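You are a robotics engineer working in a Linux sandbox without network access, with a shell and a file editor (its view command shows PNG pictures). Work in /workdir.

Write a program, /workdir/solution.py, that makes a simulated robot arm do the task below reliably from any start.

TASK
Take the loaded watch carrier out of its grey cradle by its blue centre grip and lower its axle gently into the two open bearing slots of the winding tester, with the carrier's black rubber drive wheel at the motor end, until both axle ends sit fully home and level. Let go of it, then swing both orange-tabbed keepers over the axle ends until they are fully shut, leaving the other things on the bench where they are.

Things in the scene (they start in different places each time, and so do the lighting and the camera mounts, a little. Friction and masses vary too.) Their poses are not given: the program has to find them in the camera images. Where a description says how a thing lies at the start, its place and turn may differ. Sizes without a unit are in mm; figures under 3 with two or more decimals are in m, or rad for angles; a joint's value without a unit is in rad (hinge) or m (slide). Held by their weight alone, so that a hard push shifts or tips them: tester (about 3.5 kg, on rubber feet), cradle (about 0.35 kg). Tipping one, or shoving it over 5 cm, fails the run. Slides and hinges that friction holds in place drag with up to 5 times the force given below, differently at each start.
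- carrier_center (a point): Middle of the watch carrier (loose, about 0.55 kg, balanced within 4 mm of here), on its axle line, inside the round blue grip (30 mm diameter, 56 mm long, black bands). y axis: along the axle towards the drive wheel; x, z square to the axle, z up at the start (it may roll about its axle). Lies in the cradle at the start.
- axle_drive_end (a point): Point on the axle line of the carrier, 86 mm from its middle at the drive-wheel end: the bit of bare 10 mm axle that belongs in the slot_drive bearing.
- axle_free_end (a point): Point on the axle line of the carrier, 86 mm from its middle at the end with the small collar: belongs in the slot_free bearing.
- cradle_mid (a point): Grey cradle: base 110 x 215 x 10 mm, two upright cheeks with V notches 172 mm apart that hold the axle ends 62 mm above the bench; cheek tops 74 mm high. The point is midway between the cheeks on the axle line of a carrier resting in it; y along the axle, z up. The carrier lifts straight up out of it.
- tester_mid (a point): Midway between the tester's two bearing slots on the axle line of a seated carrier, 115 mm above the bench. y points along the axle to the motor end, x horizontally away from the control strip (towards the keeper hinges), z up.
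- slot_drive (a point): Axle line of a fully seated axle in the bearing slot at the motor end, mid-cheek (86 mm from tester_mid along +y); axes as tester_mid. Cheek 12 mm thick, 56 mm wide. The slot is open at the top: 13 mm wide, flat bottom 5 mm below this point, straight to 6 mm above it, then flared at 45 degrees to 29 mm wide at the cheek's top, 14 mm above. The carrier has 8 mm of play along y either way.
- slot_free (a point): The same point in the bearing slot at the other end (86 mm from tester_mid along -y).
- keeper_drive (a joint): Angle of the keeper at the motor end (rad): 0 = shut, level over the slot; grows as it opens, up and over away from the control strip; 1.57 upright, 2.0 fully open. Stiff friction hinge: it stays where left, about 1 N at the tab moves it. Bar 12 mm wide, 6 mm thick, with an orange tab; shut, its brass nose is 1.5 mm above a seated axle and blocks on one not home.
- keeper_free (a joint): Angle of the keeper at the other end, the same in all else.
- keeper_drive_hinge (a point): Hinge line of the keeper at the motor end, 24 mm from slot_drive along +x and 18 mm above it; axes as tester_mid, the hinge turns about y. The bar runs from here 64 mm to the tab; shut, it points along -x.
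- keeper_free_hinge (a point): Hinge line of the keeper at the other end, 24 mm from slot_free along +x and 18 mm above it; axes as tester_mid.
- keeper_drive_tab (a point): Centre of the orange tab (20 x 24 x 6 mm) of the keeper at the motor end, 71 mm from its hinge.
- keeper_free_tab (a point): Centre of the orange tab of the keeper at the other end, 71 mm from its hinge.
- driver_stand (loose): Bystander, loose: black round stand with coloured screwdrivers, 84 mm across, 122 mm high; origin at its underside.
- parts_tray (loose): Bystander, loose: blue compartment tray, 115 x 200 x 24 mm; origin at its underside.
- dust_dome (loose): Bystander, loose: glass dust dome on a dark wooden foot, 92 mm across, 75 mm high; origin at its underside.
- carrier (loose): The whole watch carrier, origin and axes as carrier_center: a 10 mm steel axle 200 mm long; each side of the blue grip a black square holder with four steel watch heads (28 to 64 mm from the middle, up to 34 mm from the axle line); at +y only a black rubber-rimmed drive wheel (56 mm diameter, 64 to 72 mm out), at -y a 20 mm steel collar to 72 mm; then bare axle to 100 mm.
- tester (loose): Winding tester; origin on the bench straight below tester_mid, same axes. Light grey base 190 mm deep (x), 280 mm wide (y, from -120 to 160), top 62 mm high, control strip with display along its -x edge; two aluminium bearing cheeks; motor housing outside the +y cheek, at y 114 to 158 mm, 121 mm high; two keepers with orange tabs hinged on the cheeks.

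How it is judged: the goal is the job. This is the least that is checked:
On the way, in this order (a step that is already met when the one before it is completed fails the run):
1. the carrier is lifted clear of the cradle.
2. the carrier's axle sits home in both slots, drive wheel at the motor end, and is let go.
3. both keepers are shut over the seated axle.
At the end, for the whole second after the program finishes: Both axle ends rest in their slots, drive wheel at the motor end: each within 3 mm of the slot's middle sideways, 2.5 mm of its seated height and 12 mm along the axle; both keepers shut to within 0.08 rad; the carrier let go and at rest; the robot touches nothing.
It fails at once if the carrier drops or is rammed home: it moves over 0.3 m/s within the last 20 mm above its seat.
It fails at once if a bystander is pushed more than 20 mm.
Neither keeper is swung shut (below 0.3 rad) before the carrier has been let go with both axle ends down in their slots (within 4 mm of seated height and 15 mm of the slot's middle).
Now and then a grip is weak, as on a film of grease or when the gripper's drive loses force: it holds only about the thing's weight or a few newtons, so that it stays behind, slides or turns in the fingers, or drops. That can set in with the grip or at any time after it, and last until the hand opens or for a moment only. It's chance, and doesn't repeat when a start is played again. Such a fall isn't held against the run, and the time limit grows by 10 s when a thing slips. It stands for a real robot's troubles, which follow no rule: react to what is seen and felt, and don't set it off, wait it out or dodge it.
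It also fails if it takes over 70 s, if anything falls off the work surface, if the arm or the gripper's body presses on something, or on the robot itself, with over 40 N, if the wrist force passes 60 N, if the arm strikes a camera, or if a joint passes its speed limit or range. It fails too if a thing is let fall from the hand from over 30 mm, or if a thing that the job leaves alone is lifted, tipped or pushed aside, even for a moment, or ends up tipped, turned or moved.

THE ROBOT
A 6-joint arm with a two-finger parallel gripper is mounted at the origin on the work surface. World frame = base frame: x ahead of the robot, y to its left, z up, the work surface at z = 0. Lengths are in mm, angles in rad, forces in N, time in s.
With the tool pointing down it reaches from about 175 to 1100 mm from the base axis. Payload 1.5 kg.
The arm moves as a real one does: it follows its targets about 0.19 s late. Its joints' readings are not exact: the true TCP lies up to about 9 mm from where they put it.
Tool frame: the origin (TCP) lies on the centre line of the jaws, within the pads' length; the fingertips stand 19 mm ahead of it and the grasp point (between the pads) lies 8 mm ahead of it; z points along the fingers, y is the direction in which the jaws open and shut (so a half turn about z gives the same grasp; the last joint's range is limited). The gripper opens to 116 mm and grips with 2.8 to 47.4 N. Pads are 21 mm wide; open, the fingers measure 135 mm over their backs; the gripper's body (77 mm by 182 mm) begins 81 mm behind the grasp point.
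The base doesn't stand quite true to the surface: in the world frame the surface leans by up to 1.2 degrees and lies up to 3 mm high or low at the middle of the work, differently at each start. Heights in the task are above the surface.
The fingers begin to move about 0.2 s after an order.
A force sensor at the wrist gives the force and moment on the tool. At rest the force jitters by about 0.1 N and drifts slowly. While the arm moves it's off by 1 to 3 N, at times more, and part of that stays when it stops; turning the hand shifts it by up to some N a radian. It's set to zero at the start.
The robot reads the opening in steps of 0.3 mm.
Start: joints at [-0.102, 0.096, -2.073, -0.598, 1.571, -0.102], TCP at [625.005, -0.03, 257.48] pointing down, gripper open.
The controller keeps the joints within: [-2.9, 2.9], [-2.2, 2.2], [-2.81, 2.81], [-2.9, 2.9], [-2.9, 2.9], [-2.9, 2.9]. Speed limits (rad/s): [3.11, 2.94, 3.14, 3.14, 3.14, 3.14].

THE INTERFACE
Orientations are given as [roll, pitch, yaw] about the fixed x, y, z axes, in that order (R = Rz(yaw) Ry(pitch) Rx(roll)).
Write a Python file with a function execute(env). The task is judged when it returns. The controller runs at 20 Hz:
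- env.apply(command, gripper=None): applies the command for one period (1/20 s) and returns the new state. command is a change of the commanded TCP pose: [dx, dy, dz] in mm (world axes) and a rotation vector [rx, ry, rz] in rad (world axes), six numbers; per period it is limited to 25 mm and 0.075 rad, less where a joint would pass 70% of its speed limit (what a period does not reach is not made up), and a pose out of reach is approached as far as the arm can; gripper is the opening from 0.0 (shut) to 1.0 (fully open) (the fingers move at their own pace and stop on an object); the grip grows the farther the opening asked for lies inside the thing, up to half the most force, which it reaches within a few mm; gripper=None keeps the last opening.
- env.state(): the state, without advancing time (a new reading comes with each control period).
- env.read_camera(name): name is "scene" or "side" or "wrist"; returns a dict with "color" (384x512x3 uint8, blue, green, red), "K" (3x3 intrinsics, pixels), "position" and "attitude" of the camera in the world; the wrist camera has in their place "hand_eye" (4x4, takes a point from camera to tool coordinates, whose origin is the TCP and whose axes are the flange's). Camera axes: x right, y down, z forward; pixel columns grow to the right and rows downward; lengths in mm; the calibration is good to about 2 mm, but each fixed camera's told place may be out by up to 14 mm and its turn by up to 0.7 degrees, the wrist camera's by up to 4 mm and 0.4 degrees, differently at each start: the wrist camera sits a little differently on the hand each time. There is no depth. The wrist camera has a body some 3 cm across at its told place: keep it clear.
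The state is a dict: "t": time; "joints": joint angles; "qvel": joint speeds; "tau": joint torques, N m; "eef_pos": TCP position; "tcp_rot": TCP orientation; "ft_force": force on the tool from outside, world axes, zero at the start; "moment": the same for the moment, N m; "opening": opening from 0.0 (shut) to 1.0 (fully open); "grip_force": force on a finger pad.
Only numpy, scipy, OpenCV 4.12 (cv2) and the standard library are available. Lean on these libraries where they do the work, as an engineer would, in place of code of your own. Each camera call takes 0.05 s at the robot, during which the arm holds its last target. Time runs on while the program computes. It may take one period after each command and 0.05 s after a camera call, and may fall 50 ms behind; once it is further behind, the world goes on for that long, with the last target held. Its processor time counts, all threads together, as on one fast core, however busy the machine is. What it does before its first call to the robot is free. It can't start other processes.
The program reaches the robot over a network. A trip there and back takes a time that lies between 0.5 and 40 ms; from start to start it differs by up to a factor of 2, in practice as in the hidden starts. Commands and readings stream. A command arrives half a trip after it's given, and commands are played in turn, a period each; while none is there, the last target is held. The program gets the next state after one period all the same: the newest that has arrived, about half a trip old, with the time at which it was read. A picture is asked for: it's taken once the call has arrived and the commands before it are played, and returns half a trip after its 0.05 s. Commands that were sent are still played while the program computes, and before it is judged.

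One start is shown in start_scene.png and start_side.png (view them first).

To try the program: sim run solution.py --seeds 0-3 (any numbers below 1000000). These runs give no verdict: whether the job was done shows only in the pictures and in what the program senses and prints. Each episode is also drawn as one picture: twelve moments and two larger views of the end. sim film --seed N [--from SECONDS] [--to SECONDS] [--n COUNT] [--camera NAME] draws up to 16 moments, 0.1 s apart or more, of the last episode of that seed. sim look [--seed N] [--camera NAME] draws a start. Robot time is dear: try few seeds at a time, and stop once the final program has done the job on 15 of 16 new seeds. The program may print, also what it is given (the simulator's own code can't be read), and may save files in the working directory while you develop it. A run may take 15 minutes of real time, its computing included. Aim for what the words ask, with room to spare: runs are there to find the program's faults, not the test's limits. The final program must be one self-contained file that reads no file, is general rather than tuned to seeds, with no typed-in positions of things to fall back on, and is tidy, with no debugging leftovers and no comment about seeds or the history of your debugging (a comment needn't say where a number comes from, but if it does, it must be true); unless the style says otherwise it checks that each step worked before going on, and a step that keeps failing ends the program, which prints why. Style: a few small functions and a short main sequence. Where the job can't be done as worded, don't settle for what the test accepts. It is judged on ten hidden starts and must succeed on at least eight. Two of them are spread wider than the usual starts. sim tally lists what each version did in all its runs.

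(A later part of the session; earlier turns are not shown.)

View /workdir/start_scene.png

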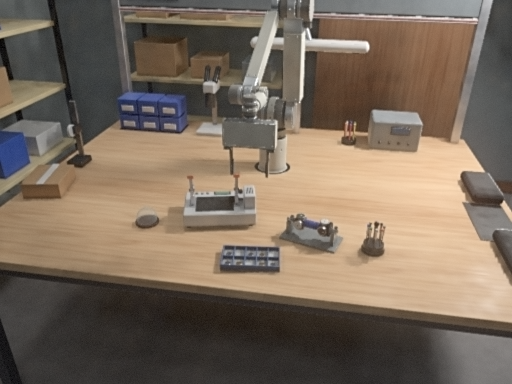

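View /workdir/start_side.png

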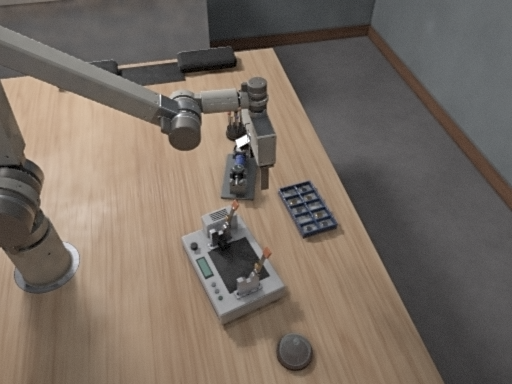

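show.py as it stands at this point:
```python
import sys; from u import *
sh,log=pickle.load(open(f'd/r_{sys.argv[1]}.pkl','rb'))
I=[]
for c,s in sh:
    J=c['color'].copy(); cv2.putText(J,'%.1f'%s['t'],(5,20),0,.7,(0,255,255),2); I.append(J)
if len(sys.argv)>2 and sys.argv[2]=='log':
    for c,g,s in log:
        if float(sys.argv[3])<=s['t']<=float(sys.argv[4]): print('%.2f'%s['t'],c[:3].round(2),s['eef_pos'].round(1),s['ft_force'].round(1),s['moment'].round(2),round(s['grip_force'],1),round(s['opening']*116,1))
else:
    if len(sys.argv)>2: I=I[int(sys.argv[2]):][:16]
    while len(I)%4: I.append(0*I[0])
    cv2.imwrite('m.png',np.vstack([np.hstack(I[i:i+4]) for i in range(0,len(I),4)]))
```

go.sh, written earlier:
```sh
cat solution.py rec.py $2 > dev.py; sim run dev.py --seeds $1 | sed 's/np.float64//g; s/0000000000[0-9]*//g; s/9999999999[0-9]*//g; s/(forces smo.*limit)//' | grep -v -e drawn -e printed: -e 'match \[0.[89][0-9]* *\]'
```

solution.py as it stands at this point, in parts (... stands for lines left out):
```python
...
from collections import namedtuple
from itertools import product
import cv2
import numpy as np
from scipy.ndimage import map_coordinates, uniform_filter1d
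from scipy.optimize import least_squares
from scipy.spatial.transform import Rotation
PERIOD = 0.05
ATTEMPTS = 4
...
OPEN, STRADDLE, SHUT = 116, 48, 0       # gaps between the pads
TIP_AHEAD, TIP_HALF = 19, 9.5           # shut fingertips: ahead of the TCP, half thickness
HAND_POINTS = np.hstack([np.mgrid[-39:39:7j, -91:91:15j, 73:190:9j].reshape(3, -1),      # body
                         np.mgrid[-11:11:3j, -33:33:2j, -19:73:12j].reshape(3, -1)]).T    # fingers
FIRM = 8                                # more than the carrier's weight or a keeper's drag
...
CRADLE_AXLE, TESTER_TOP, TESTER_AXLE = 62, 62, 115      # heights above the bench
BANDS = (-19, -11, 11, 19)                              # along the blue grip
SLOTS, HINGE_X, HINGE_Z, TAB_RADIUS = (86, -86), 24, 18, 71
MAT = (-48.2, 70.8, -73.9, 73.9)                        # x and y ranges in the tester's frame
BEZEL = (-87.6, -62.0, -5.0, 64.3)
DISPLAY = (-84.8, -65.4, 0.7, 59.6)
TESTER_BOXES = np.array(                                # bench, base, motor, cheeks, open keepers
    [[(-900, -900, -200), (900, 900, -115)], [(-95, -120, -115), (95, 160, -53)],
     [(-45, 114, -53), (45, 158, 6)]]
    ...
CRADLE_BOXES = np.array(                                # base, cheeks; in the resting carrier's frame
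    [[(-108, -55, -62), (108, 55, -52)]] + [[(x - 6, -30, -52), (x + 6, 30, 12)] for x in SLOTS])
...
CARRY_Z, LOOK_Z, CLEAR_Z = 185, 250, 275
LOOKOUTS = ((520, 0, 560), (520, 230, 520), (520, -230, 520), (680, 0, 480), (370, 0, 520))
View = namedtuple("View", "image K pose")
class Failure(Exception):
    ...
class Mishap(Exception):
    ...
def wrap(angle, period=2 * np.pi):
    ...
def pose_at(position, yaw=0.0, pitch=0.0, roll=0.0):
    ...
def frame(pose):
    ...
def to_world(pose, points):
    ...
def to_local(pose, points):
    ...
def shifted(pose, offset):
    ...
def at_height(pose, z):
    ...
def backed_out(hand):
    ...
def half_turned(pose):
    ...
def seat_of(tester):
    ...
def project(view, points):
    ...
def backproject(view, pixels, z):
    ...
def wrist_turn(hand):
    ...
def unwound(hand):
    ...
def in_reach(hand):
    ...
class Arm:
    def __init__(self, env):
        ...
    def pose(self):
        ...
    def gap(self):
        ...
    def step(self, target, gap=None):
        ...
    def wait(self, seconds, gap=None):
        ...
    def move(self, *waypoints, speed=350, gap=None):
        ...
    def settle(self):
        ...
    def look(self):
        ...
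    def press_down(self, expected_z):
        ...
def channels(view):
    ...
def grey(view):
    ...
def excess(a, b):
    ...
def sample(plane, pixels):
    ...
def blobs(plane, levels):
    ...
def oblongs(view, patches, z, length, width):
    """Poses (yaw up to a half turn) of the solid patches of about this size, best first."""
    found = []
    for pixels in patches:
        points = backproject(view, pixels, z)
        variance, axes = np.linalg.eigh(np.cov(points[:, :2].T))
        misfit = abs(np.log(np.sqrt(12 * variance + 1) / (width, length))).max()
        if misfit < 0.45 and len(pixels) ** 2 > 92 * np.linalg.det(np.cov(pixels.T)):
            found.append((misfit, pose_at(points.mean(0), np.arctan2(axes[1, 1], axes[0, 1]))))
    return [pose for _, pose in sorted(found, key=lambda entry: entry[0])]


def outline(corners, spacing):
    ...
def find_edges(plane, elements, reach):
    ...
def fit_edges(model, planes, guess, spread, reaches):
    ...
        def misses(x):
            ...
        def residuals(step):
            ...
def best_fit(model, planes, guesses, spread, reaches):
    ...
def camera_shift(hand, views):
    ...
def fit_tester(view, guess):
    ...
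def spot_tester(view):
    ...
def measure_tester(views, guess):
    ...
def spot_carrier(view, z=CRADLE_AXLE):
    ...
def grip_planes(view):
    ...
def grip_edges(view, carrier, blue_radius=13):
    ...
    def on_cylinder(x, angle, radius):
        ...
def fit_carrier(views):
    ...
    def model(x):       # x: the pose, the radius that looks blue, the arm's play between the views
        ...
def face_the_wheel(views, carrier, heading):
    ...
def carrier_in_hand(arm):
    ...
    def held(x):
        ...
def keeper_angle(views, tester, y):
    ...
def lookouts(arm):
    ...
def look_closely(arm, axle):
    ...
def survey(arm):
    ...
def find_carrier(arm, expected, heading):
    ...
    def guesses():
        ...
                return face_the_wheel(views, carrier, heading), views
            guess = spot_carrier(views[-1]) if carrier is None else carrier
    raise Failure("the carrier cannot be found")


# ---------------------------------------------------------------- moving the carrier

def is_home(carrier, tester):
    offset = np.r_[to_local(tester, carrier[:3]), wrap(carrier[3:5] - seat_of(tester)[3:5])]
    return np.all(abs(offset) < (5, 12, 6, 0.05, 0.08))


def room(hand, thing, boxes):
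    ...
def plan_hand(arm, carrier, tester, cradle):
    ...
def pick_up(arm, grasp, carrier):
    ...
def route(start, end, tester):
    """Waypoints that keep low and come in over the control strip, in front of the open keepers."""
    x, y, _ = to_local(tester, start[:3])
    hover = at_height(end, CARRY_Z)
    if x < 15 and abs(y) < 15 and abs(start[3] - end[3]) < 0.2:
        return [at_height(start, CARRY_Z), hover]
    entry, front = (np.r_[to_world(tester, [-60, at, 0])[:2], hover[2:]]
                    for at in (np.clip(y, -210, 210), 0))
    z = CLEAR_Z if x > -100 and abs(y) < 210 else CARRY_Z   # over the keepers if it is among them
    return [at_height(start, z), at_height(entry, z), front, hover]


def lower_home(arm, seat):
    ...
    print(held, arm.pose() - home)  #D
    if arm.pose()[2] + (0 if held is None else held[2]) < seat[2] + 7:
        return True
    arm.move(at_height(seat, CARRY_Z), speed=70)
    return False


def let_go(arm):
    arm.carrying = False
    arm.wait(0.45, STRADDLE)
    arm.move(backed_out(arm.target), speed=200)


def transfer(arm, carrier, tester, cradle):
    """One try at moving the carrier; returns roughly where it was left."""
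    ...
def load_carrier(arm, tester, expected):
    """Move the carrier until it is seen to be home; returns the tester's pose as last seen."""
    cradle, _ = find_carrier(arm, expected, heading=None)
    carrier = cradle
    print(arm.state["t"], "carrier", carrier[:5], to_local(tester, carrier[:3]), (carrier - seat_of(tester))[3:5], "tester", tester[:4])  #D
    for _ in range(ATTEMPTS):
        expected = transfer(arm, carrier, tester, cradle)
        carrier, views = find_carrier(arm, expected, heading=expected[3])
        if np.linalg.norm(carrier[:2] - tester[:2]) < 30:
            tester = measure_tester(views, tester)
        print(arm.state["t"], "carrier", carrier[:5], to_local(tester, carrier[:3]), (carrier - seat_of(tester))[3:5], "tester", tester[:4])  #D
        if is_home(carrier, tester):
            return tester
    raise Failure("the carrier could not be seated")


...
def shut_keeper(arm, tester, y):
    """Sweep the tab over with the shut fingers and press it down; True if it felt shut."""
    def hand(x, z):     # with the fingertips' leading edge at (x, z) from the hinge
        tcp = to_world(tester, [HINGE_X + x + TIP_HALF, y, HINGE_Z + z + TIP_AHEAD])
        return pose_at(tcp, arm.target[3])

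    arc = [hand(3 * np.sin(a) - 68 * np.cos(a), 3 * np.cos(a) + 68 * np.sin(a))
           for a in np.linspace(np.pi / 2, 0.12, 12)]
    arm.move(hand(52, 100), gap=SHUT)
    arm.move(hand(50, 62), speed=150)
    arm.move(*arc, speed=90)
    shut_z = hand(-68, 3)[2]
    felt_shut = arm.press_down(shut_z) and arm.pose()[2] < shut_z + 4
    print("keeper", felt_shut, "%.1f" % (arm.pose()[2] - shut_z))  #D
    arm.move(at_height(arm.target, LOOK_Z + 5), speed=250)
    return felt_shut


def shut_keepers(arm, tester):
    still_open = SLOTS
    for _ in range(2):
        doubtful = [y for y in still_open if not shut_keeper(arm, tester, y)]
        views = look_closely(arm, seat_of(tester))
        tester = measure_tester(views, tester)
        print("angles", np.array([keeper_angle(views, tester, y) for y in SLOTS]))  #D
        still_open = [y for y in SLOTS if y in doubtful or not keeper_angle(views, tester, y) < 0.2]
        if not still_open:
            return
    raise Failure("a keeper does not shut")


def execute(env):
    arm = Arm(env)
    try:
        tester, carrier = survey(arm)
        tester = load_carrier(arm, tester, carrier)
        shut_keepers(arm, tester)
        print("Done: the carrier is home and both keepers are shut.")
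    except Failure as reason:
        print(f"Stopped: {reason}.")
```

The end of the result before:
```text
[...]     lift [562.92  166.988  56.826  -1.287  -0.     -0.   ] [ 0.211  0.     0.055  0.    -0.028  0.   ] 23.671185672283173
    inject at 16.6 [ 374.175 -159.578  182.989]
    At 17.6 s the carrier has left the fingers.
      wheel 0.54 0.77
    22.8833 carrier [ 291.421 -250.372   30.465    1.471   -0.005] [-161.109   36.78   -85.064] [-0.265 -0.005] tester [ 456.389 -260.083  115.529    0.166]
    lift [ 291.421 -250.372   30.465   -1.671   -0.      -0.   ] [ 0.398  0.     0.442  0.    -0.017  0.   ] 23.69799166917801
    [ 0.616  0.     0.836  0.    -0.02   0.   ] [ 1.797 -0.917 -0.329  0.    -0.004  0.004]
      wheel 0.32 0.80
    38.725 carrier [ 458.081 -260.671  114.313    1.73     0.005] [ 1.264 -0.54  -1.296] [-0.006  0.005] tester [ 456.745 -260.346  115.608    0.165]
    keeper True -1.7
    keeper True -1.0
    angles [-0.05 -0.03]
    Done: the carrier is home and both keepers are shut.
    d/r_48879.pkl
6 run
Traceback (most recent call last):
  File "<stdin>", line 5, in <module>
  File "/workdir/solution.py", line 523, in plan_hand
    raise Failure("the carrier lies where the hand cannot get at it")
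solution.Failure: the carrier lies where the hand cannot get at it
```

```bash
cd /workdir; python3 - <<'E'
s=open('solution.py').read()
def rep(a,b):
    global s
    assert s.count(a)==1,a
    s=s.replace(a,b)
rep('to_world(tester, [-60, at, 0])','to_world(tester, [np.clip(x, -135, -60), at, 0])')
rep('hand(50, 62)','hand(50, 58)')
open('solution.py','w').write(s)
E
cat > flip.py <<'E'

_real=_execute
def _execute(env):
    arm=Arm(env); tester,c=survey(arm); c,_=find_carrier(arm,c,None)
    g,_=plan_hand(arm,c,tester,c); pick_up(arm,g,c); h=unwound(half_turned(g))
    arm.move(at_height(g,150)); arm.move(at_height(h,150)); arm.move(at_height(h,g[2]+22),speed=150); arm.press_down(g[2]); let_go(arm)
    arm.move(pose_at([625,0,260]),gap=OPEN); arm.wait(.6); print('FLIPPED',arm.state['t'])
    _real(env)
E
sh go.sh 16-17 flip.py; (echo "CASES={89976:(3.0,.12,30.3)}"; cat inj_base.py) > inj.py; sh go.sh 7 inj.py
```

```text
seed 16: ran (68.79 s, 0.51 s of it while the program computed)
  peaks : {'wrist_N': 25.83, 'joint_speed': 0.52}
      wheel 0.30 0.00
    lift [575.251 219.399  59.331   1.818   0.      0.   ] [ 0.563  0.    -1.518  0.     0.005  0.   ] 23.697836995124817
    FLIPPED 23.5
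      wheel -0.58 0.00
    31.6417 carrier [577.568 218.182  59.513   4.962   0.001] [108.657 327.346 -57.356] [3.484 0.001] tester [438.964 -97.652 116.869  -0.093]
    lift [577.568 218.182  59.513   1.821  -0.     -0.   ] [ 1.216  0.    -0.392  0.     0.001  0.   ] 23.699962198734283
    [ 1.481  0.     0.145  0.    -0.011  0.   ] [ 1.572 -1.314 -1.394 -0.    -0.001  0.005]
      wheel -0.10 0.80
    52.1833 carrier [438.33  -98.393 115.295   1.474   0.001] [ 0.093 -2.955 -1.496] [-0.003  0.001] tester [438.515 -95.442 116.791  -0.094]
    keeper True -2.8
    keeper True -1.1
    angles [-0.09 -0.03]
    Done: the carrier is home and both keepers are shut.
    d/r_37050.pkl
seed 17: ran (68.88 s, 0.62 s of it while the program computed)
  peaks : {'wrist_N': 20.83, 'joint_speed': 0.41}
      wheel 0.45 0.00
    lift [ 615.65  -176.193   56.812    1.642    0.       0.   ] [-0.429  0.    -1.698  0.    -0.028  0.   ] 23.68472456932068
    FLIPPED 23.9167
      wheel -0.69 0.00
    32.3 carrier [ 616.409 -176.658   56.518    4.776    0.036] [  73.326 -372.502  -59.127] [3.288 0.036] tester [573.786 200.592 115.645  -0.082]
    lift [ 616.409 -176.658   56.518    1.635   -0.      -0.   ] [-0.729  0.     0.948  0.    -0.035  0.   ] 23.672677874565125
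    [-1.189  0.     0.133  0.     0.007  0.   ] [ 0.429  0.882 -1.728  0.001  0.002  0.005]
      wheel -0.02 0.80
    52.7417 carrier [572.536 201.49  114.157   1.501  -0.023] [-0.134 -0.98  -1.525] [ 0.014 -0.023] tester [572.751 202.455 115.682  -0.083]
    keeper True -0.5
    keeper True -2.9
    angles [-0.06  0.02]
    Done: the carrier is home and both keepers are shut.
    d/r_29889.pkl
2 run
seed 7: ran (54.89 s, 0.6 s of it while the program computed)
  peaks : {'wrist_N': 21.96, 'joint_speed': 0.53}
      wheel 0.30 0.00
    8.4083 carrier [461.016  88.354  59.803   1.801  -0.016] [-138.015  303.243  -48.087] [ 0.388 -0.016] tester [ 549.373 -232.891  107.89    -0.159]
    CASE (3.0, 0.12, 30.3)
    lift [461.016  88.354  59.803   1.801   0.      0.   ] [ 1.746  0.     0.298  0.    -0.03   0.   ] 23.69736135005951
    inject at 14.6167 [457.104  30.825 188.202]
    At 15.1 s the carrier has left the fingers.
      wheel 0.49 0.71
    20.4417 carrier [395.59  -72.491  22.827   1.899  -0.023] [-177.199  134.08   -85.063] [ 0.487 -0.023] tester [ 549.373 -232.891  107.89    -0.159]
    lift [395.59  -72.491  22.827   1.899   0.      0.   ] [ 1.217  0.     0.321  0.    -0.035  0.   ] 23.698890209197998
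    [ 1.44   0.     0.786  0.    -0.041  0.   ] [ 1.527 -0.702  0.51  -0.     0.002 -0.005]
      wheel 0.66 0.80
    37.6667 carrier [ 547.178 -233.97   107.611    1.41    -0.038] [-1.763 -1.196 -0.307] [-0.001 -0.038] tester [ 549.109 -233.069  107.918   -0.16 ]
    keeper True 0.0
    keeper True -3.2
    angles [0.01 0.  ]
    Done: the carrier is home and both keepers are shut.
    d/r_89976.pkl
1 run
```

```bash
cd /workdir; ls -t pics | head -4; python3 show.py 37050 11; python3 show.py 37050 log 44.5 49.5 | awk 'NR%4==0'
```

View /workdir/m.png

```text
film_43_7.png
film_42_17.png
film_42_16.png
film_40_9.png
44.68 [ 0.    0.   -0.76] [439.4 -97.5 152.9] [-4.5  4.3 -6. ] [0.18 0.23 0.01] 23.7 29.4
44.88 [0. 0. 0.] [439.3 -97.5 146.5] [-4.9  4.6 -5.3] [0.18 0.25 0.01] 23.7 29.4
45.08 [0. 0. 0.] [439.6 -97.6 146.1] [-4.8  4.5 -5.4] [0.18 0.24 0.02] 23.7 29.4
45.28 [ 0.   0.  -0.9] [439.6 -97.6 145.6] [-4.7  4.4 -5.3] [0.18 0.23 0.02] 23.7 29.4
45.48 [ 0.   0.  -0.9] [439.3 -97.5 142.2] [-5.1  4.4 -5. ] [0.19 0.25 0.02] 23.7 29.4
45.68 [ 0.   0.  -0.9] [439.3 -97.5 138.5] [-4.5  4.8 -5.2] [0.19 0.21 0.01] 23.7 29.4
45.88 [ 0.   0.  -0.9] [439.3 -97.5 135. ] [-4.9  4.6 -5.3] [0.18 0.22 0.02] 23.7 29.4
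46.08 [ 0.    0.   -0.73] [439.3 -97.5 131.4] [-4.8  4.8 -5.5] [0.17 0.24 0.03] 23.7 29.4
46.28 [ 0.    0.   -0.57] [439.3 -97.5 128.2] [-5.1  4.3 -5.3] [0.17 0.25 0.02] 23.7 29.4
46.48 [ 0.    0.   -0.45] [439.3 -97.5 125.6] [-5.   4.9 -5.2] [0.18 0.24 0.02] 23.7 29.4
46.68 [ 0.    0.   -0.35] [439.3 -97.5 123.6] [-4.6  4.6 -5.1] [0.2  0.22 0.  ] 23.7 29.4
46.88 [ 0.    0.   -0.28] [439.3 -97.5 122. ] [-4.9  4.8 -4.9] [0.19 0.24 0.01] 23.7 29.4
47.08 [ 0.    0.   -0.25] [439.3 -97.5 120.7] [-4.6  4.8 -4.7] [ 0.22  0.23 -0.01] 23.7 29.4
47.28 [ 0.    0.   -0.25] [439.3 -97.5 119.7] [-4.4  4.6 -5. ] [0.19 0.23 0.01] 23.7 29.4
47.48 [ 0.    0.   -0.25] [439.3 -97.5 118.7] [-4.3  4.3 -4.9] [ 0.19  0.23 -0.  ] 23.7 29.4
47.68 [ 0.    0.   -0.25] [439.3 -97.5 117.7] [-4.5  4.5 -5.3] [0.19 0.21 0.02] 23.7 29.4
47.88 [ 0.    0.   -0.25] [439.4 -97.5 116.8] [-4.6  4.5 -4.1] [0.12 0.28 0.02] 23.7 29.4
48.08 [ 0.    0.   -0.25] [440.1 -97.8 116.4] [-6.4  5.2  2.7] [0.22 0.55 0.  ] 23.7 29.4
48.28 [-0.11  0.03  0.15] [440.6 -98.  116.2] [-13.    8.   14.9] [0.77 1.88 0.22] 23.7 29.4
48.48 [0. 0. 0.] [440.6 -98.  116.2] [-13.8   8.2  15.4] [0.82 2.04 0.21] 23.7 29.4
48.68 [0. 0. 0.] [440.6 -98.  116.2] [-13.8   8.3  15.4] [0.83 2.04 0.21] 23.7 29.4
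48.97 [0. 0. 0.] [440.6 -98.  116.2] [-13.7   8.2  15.3] [0.82 2.04 0.22] 23.7 29.4
49.17 [0. 0. 0.] [440.1 -97.8 115.8] [-4.8  4.9  0.1] [0.2  0.22 0.01] 0.0 39.6
49.37 [0.   0.   2.86] [439.5 -97.5 115.3] [-4.6  4.5  0.1] [0.18 0.21 0.02] 0.0 47.8
```

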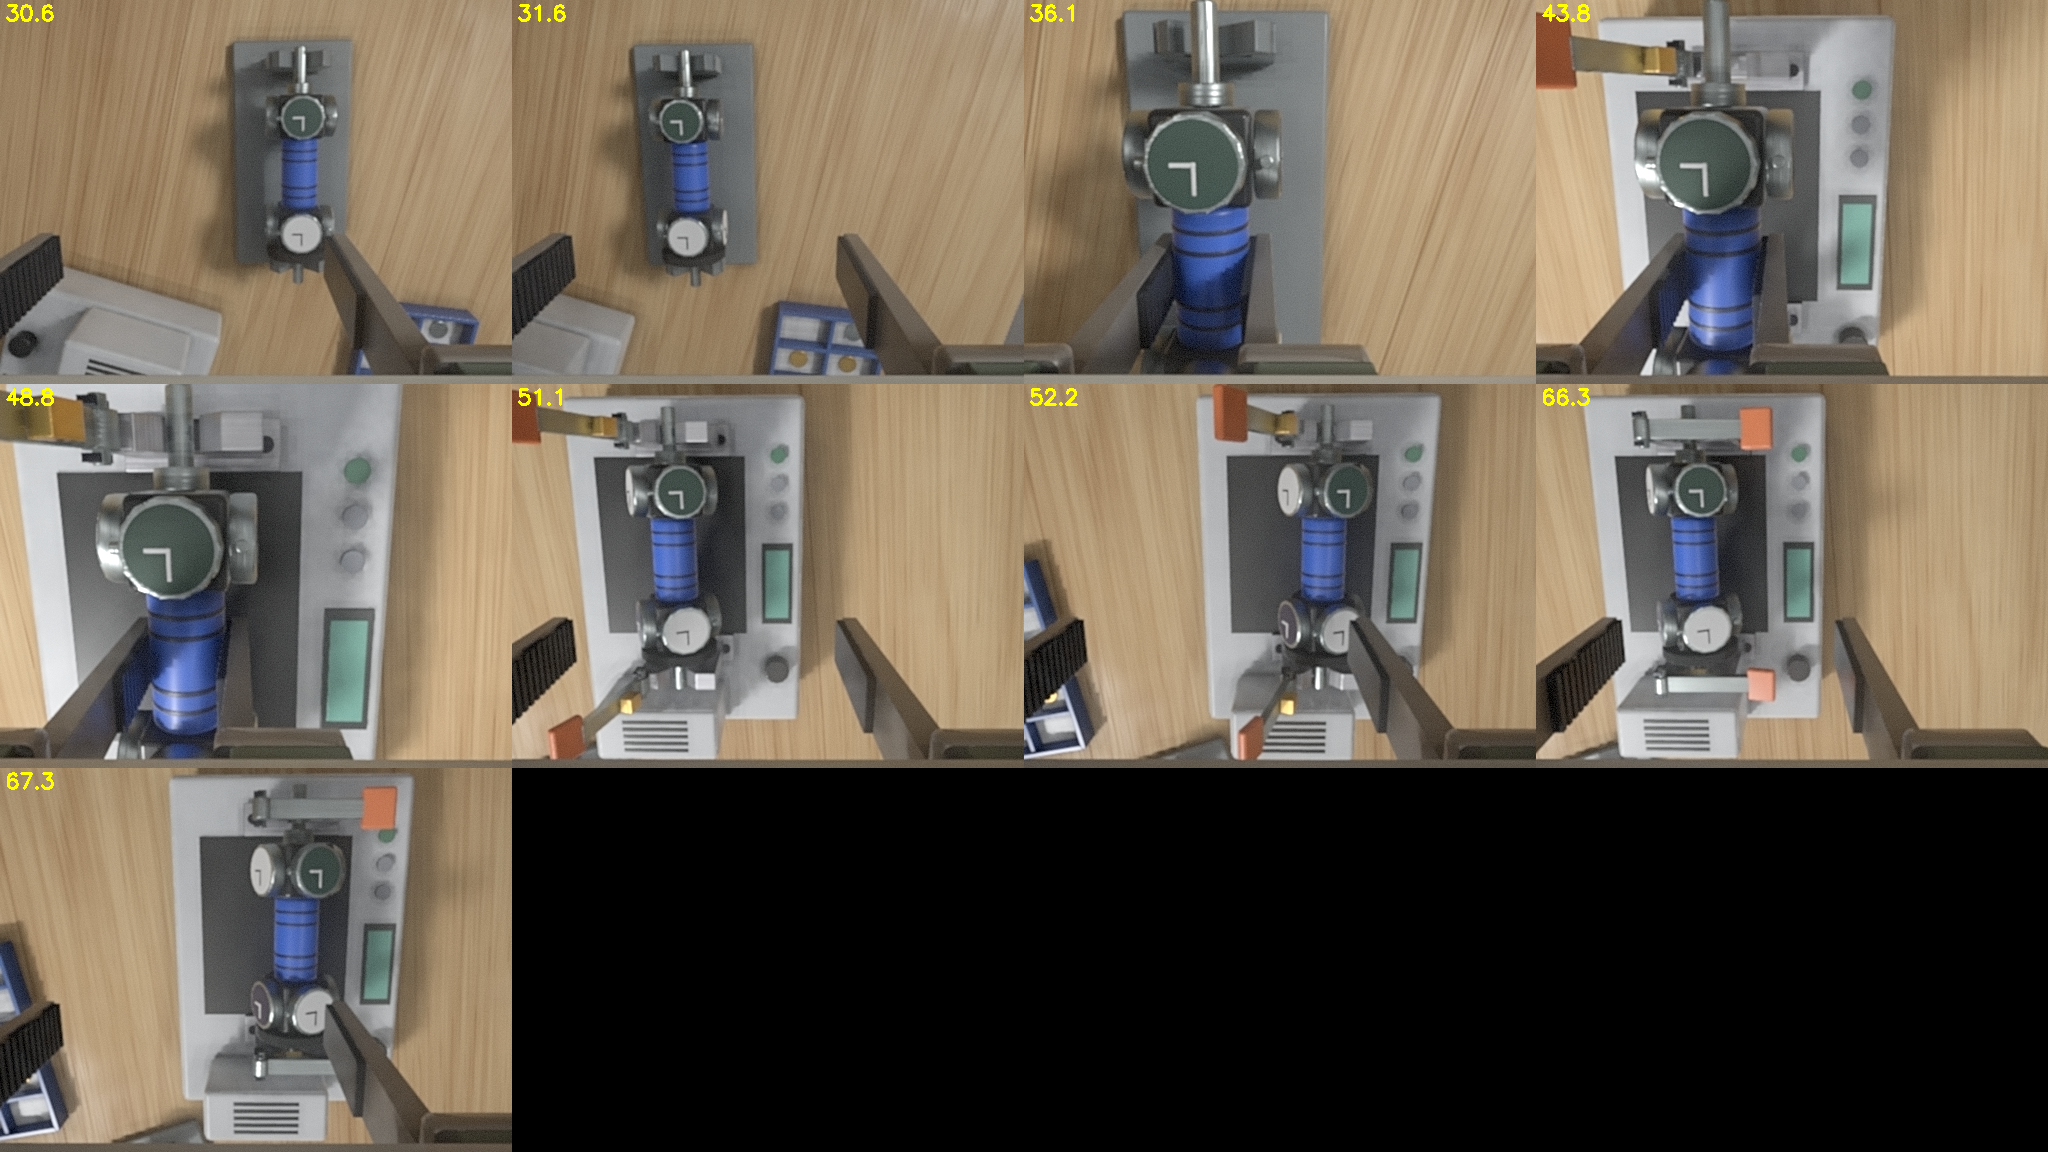

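```bash
cd /workdir; cp solution.py v2_debug.py; python3 - <<'E'
s=''.join(l for l in open('solution.py') if not l.rstrip().endswith('#D'))
def rep(a,b):
    global s
    assert s.count(a)==1,a
    s=s.replace(a,b)
def between(a,b,new):
    global s
    i=s.index(a);j=s.index(b,i);s=s[:i]+new+s[j:]
rep('''        if misfit < 0.45 and len(pixels) ** 2 > 92 * np.linalg.det(np.cov(pixels.T)):''','''        area_if_solid = 12 * np.sqrt(abs(np.linalg.det(np.cov(pixels.T))))
        if misfit < 0.45 and len(pixels) > 0.8 * area_if_solid:''')
between('def is_home','def room','''def seat_error(carrier, tester):
    """Offset from home: sideways, along the axle, up, yaw, pitch."""
    return np.r_[to_local(tester, carrier[:3]), wrap(carrier[3:5] - seat_of(tester)[3:5])]


''')
rep('''        if is_home(carrier, tester):
''','''        error = seat_error(carrier, tester)
        if np.all(abs(error) < (5, 12, 6, 0.05, 0.08)):
            print("Carrier seen home: {:.1f} mm sideways, {:.1f} along, {:.1f} up.".format(*error))
''')
rep('''        still_open = [y for y in SLOTS if y in doubtful or not keeper_angle(views, tester, y) < 0.2]
        if not still_open:
''','''        angles = [keeper_angle(views, tester, y) for y in SLOTS]
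        still_open = [y for y, angle in zip(SLOTS, angles) if y in doubtful or not angle < 0.2]
        if not still_open:
            print("Keepers felt shut and seen at {:.2f} and {:.2f} rad.".format(*angles))
''')
rep('''        print("Done: the carrier is home and both keepers are shut.")
''','')
rep('''def shut_keepers(arm, tester):
''','''def shut_keepers(arm, tester):
    """Shut both keepers, with a second go at any that was not both felt and seen to be shut."""
''')
rep('''def let_go(arm):
''','''def let_go(arm):
    """Open the fingers a little and draw them out."""
''')
open('solution.py','w').write(s)
E
awk 'length>105{print FILENAME": "FNR": "length}' solution.py; wc -l solution.py; sed -n '1,50p;475,660p' solution.py
```

```bash
cd /workdir; sim run solution.py --seeds 1000-1007 | sed 's/(forces smo.*limit)//' | grep -v printed:
```

```text
658 solution.py
"""Move the watch carrier from its cradle into the winding tester and shut both keepers.

Things are found with the wrist camera, by fitting edge models to its pictures; the contacts
are made by feel. Units are mm, rad, N and s.

A pose is [x, y, z, yaw, pitch, roll] with its z axis up. The hand's pose is that of the TCP,
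with x along the axle that it holds; the carrier's has x towards the drive wheel; the
tester's is tester_mid.
"""
from collections import namedtuple
from itertools import product

import cv2
import numpy as np
from scipy.ndimage import map_coordinates, uniform_filter1d
from scipy.optimize import least_squares
from scipy.spatial.transform import Rotation

PERIOD = 0.05
ATTEMPTS = 4

# The hand
OPEN, STRADDLE, SHUT = 116, 48, 0       # gaps between the pads
TIP_AHEAD, TIP_HALF = 19, 9.5           # shut fingertips: ahead of the TCP, half thickness
HAND_POINTS = np.hstack([np.mgrid[-39:39:7j, -91:91:15j, 73:190:9j].reshape(3, -1),      # body
                         np.mgrid[-11:11:3j, -33:33:2j, -19:73:12j].reshape(3, -1)]).T    # fingers
FIRM = 8                                # more than the carrier's weight or a keeper's drag

# The things
CRADLE_AXLE, TESTER_TOP, TESTER_AXLE = 62, 62, 115      # heights above the bench
BANDS = (-19, -11, 11, 19)                              # along the blue grip
SLOTS, HINGE_X, HINGE_Z, TAB_RADIUS = (86, -86), 24, 18, 71
MAT = (-48.2, 70.8, -73.9, 73.9)                        # x and y ranges in the tester's frame
BEZEL = (-87.6, -62.0, -5.0, 64.3)
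DISPLAY = (-84.8, -65.4, 0.7, 59.6)
TESTER_BOXES = np.array(                                # bench, base, motor, cheeks, open keepers
    [[(-900, -900, -200), (900, 900, -115)], [(-95, -120, -115), (95, 160, -53)],
     [(-45, 114, -53), (45, 158, 6)]]
    + [[(-28, y - 6, -53), (28, y + 6, 14)] for y in SLOTS]
    + [[(25, y - 12, 14), (62, y + 12, 99)] for y in SLOTS])
CRADLE_BOXES = np.array(                                # base, cheeks; in the resting carrier's frame
    [[(-108, -55, -62), (108, 55, -52)]] + [[(x - 6, -30, -52), (x + 6, 30, 12)] for x in SLOTS])

# Heights of the TCP, and places from which the camera takes in the bench
CARRY_Z, LOOK_Z, CLEAR_Z = 185, 250, 275
LOOKOUTS = ((520, 0, 560), (520, 230, 520), (520, -230, 520), (680, 0, 480), (370, 0, 520))

View = namedtuple("View", "image K pose")


    """The carrier's pose and the views that show it; searches if it is not where expected."""
    def guesses():
        yield expected
        arm.move(at_height(arm.target, 400), gap=OPEN)
        yield spot_carrier(arm.look())
        yield from map(spot_carrier, lookouts(arm))

    for guess in guesses():
        for _ in range(2):          # a second look, centred, if it lies well off the guess
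            if guess is None:
                break
            views = look_closely(arm, guess)
            carrier = fit_carrier(views)
            if carrier is not None and (np.linalg.norm(carrier[:2] - guess[:2]) < 45
                                        and abs(wrap(carrier[3] - guess[3], np.pi)) < 0.5):
                return face_the_wheel(views, carrier, heading), views
            guess = spot_carrier(views[-1]) if carrier is None else carrier
    raise Failure("the carrier cannot be found")


# ---------------------------------------------------------------- moving the carrier

def seat_error(carrier, tester):
    """Offset from home: sideways, along the axle, up, yaw, pitch."""
    return np.r_[to_local(tester, carrier[:3]), wrap(carrier[3:5] - seat_of(tester)[3:5])]


def room(hand, thing, boxes):
    """Least distance between the gripper and the boxes that make up a thing."""
    points = to_local(thing, to_world(hand, HAND_POINTS))[:, None]
    return np.linalg.norm(points - points.clip(boxes[:, 0], boxes[:, 1]), axis=2).min()


def plan_hand(arm, carrier, tester, cradle):
    """Hand poses at the carrier and at its seat. The hand leans about the axle, or grips less
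    deeply, only as far as reach and room demand."""
    pitch = carrier[4] if abs(carrier[4]) > 0.08 else 0
    plans = []
    for lean, back_off in product((0, 0.15, -0.15, 0.3, -0.3, 0.45, -0.45), (0, 6, 11)):
        grasp = shifted(pose_at(carrier[:3], carrier[3], pitch, lean), [0, 0, back_off])
        spare = min(room(grasp, tester, TESTER_BOXES), room(grasp, cradle, CRADLE_BOXES), 12)
        for ends in ((grasp, seat_of(tester)), (half_turned(grasp), half_turned(seat_of(tester)))):
            start, end = map(unwound, ends)
            if spare > 2 and in_reach(start) and in_reach(end):
                cost = 8 * abs(lean) + 0.3 * back_off - spare + 0.1 * abs(start[3] - arm.target[3])
                plans.append((cost, start, end))
    if not plans:
        raise Failure("the carrier lies where the hand cannot get at it")
    return min(plans, key=lambda plan: plan[0])[1:]


def pick_up(arm, grasp, carrier):
    """Grip the carrier and lift it a little, checking that it comes along."""
    arm.move(backed_out(grasp), shifted(grasp, [0, 0, 45]), speed=250, gap=STRADDLE)
    if not arm.settle():
        raise Mishap("the hand did not arrive above the carrier")
    arm.move(grasp, speed=100)
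    arm.wait(0.1)
    for gap in np.arange(STRADDLE, 20, -3):
        arm.step(arm.target, gap)
    arm.wait(0.35, SHUT)
    if not 26 < arm.gap() < 34:
        raise Mishap("the fingers did not close on the grip")
    arm.carrying = True
    arm.move(at_height(grasp, grasp[2] + 25), speed=60)
    held = carrier_in_hand(arm)
    slid = 0 if held is None else to_local(grasp, carrier[:3])[2] - held[2]
    if held is None or slid > 10 or abs(held[4]) > 0.2:
        arm.press_down(grasp[2] + slid)
        raise Mishap("the carrier slid in the fingers and was put back")


def route(start, end, tester):
    """Waypoints that keep low and come in over the control strip, in front of the open keepers."""
    x, y, _ = to_local(tester, start[:3])
    hover = at_height(end, CARRY_Z)
    if x < 15 and abs(y) < 15 and abs(start[3] - end[3]) < 0.2:
        return [at_height(start, CARRY_Z), hover]
    entry, front = (np.r_[to_world(tester, [np.clip(x, -135, -60), at, 0])[:2], hover[2:]]
                    for at in (np.clip(y, -210, 210), 0))
    z = CLEAR_Z if x > -100 and abs(y) < 210 else CARRY_Z   # over the keepers if it is among them
    return [at_height(start, z), at_height(entry, z), front, hover]


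def lower_home(arm, seat):
    """Lower the axle into the slots, allowing for how it is held; True if it went home."""
    held = carrier_in_hand(arm)
    home, margin = seat, np.inf
    if held is not None:
        home, margin = shifted(seat, -held[:3]), 27 + 100 * abs(held[4])
    arm.move(at_height(home, CARRY_Z), at_height(home, min(home[2] + margin, CARRY_Z)), speed=70)
    arm.press_down(home[2])
    held = carrier_in_hand(arm)
    if arm.pose()[2] + (0 if held is None else held[2]) < seat[2] + 7:
        return True
    arm.move(at_height(seat, CARRY_Z), speed=70)
    return False


def let_go(arm):
    """Open the fingers a little and draw them out."""
    arm.carrying = False
    arm.wait(0.45, STRADDLE)
    arm.move(backed_out(arm.target), speed=200)


def transfer(arm, carrier, tester, cradle):
    """One try at moving the carrier; returns roughly where it was left."""
    grasp, seat = plan_hand(arm, carrier, tester, cradle)
    waypoints = route(grasp, seat, tester)
    try:
        pick_up(arm, grasp, carrier)
        arm.move(waypoints[0], speed=160)
        arm.move(*waypoints[1:], speed=200)
        if not (lower_home(arm, seat) or lower_home(arm, seat)):
            arm.move(*waypoints[::-1], speed=200)
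            arm.move(at_height(grasp, grasp[2] + 35), speed=160)
            arm.press_down(grasp[2])
            raise Mishap("the axle would not go home and the carrier was put back")
    except Mishap as mishap:
        print(f"At {arm.state['t']:.1f} s {mishap}.")
    hand = arm.pose()
    let_go(arm)
    return pose_at(hand[:3], carrier[3] + hand[3] - grasp[3])


def load_carrier(arm, tester, expected):
    """Move the carrier until it is seen to be home; returns the tester's pose as last seen."""
    cradle, _ = find_carrier(arm, expected, heading=None)
    carrier = cradle
    for _ in range(ATTEMPTS):
        expected = transfer(arm, carrier, tester, cradle)
        carrier, views = find_carrier(arm, expected, heading=expected[3])
        if np.linalg.norm(carrier[:2] - tester[:2]) < 30:
            tester = measure_tester(views, tester)
        error = seat_error(carrier, tester)
        if np.all(abs(error) < (5, 12, 6, 0.05, 0.08)):
            print("Carrier seen home: {:.1f} mm sideways, {:.1f} along, {:.1f} up.".format(*error))
            return tester
    raise Failure("the carrier could not be seated")


# ---------------------------------------------------------------- the keepers

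def shut_keeper(arm, tester, y):
    """Sweep the tab over with the shut fingers and press it down; True if it felt shut."""
    def hand(x, z):     # with the fingertips' leading edge at (x, z) from the hinge
        tcp = to_world(tester, [HINGE_X + x + TIP_HALF, y, HINGE_Z + z + TIP_AHEAD])
        return pose_at(tcp, arm.target[3])

    arc = [hand(3 * np.sin(a) - 68 * np.cos(a), 3 * np.cos(a) + 68 * np.sin(a))
           for a in np.linspace(np.pi / 2, 0.12, 12)]
    arm.move(hand(52, 100), gap=SHUT)
    arm.move(hand(50, 58), speed=150)
    arm.move(*arc, speed=90)
    shut_z = hand(-68, 3)[2]
    felt_shut = arm.press_down(shut_z) and arm.pose()[2] < shut_z + 4
    arm.move(at_height(arm.target, LOOK_Z + 5), speed=250)
    return felt_shut


def shut_keepers(arm, tester):
    """Shut both keepers, with a second go at any that was not both felt and seen to be shut."""
    still_open = SLOTS
    for _ in range(2):
        doubtful = [y for y in still_open if not shut_keeper(arm, tester, y)]
        views = look_closely(arm, seat_of(tester))
        tester = measure_tester(views, tester)
        angles = [keeper_angle(views, tester, y) for y in SLOTS]
        still_open = [y for y, angle in zip(SLOTS, angles) if y in doubtful or not angle < 0.2]
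        if not still_open:
            print("Keepers felt shut and seen at {:.2f} and {:.2f} rad.".format(*angles))
            return
    raise Failure("a keeper does not shut")


def execute(env):
    arm = Arm(env)
    try:
        tester, carrier = survey(arm)
        tester = load_carrier(arm, tester, carrier)
        shut_keepers(arm, tester)
    except Failure as reason:
        print(f"Stopped: {reason}.")
```

```text
seed 1000: ran (42.52 s, 0.62 s of it while the program computed)
  peaks : {'wrist_N': 22.59, 'joint_speed': 0.52}
    Carrier seen home: -2.6 mm sideways, 0.1 along, 0.6 up.
    Keepers felt shut and seen at 0.03 and 0.00 rad.
seed 1001: ran (41.88 s, 0.49 s of it while the program computed)
  peaks : {'wrist_N': 24.88, 'joint_speed': 0.46}
    Carrier seen home: 1.5 mm sideways, 0.7 along, -1.6 up.
    Keepers felt shut and seen at -0.14 and -0.03 rad.
seed 1002: ran (43.32 s, 0.4 s of it while the program computed)
  peaks : {'wrist_N': 20.42, 'joint_speed': 0.54}
    Carrier seen home: 0.8 mm sideways, -0.9 along, -0.9 up.
    Keepers felt shut and seen at -0.01 and -0.02 rad.
seed 1003: ran (42.01 s, 0.58 s of it while the program computed)
  peaks : {'wrist_N': 20.42, 'joint_speed': 0.46}
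    Carrier seen home: -1.2 mm sideways, 0.3 along, -1.7 up.
    Keepers felt shut and seen at -0.05 and 0.01 rad.
seed 1004: ran (42.79 s, 0.45 s of it while the program computed)
  peaks : {'wrist_N': 26.53, 'joint_speed': 0.34}
    Carrier seen home: -1.6 mm sideways, -0.1 along, 0.4 up.
    Keepers felt shut and seen at 0.01 and 0.01 rad.
seed 1005: ran (42.76 s, 0.57 s of it while the program computed)
  peaks : {'wrist_N': 21.67, 'joint_speed': 0.54}
    Carrier seen home: 0.9 mm sideways, 0.2 along, -1.4 up.
    Keepers felt shut and seen at -0.11 and 0.01 rad.
seed 1006: ran (43.31 s, 0.49 s of it while the program computed)
  peaks : {'wrist_N': 22.28, 'joint_speed': 0.53}
    Carrier seen home: -2.1 mm sideways, 0.4 along, -0.9 up.
    Keepers felt shut and seen at 0.00 and 0.01 rad.
seed 1007: ran (43.95 s, 0.47 s of it while the program computed)
  peaks : {'wrist_N': 18.83, 'joint_speed': 0.47}
    Carrier seen home: -2.3 mm sideways, 0.6 along, 0.7 up.
    Keepers felt shut and seen at 0.02 and -0.01 rad.
seed 1000 drawn, picture: /workdir/pics/film_51_1000.png
seed 1001 drawn, picture: /workdir/pics/film_51_1001.png
seed 1002 drawn, picture: /workdir/pics/film_51_1002.png
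seed 1003 drawn, picture: /workdir/pics/film_51_1003.png
seed 1004 drawn, picture: /workdir/pics/film_51_1004.png
seed 1005 drawn, picture: /workdir/pics/film_51_1005.png
seed 1006 drawn, picture: /workdir/pics/film_51_1006.png
seed 1007 drawn, picture: /workdir/pics/film_51_1007.png
8 run
```

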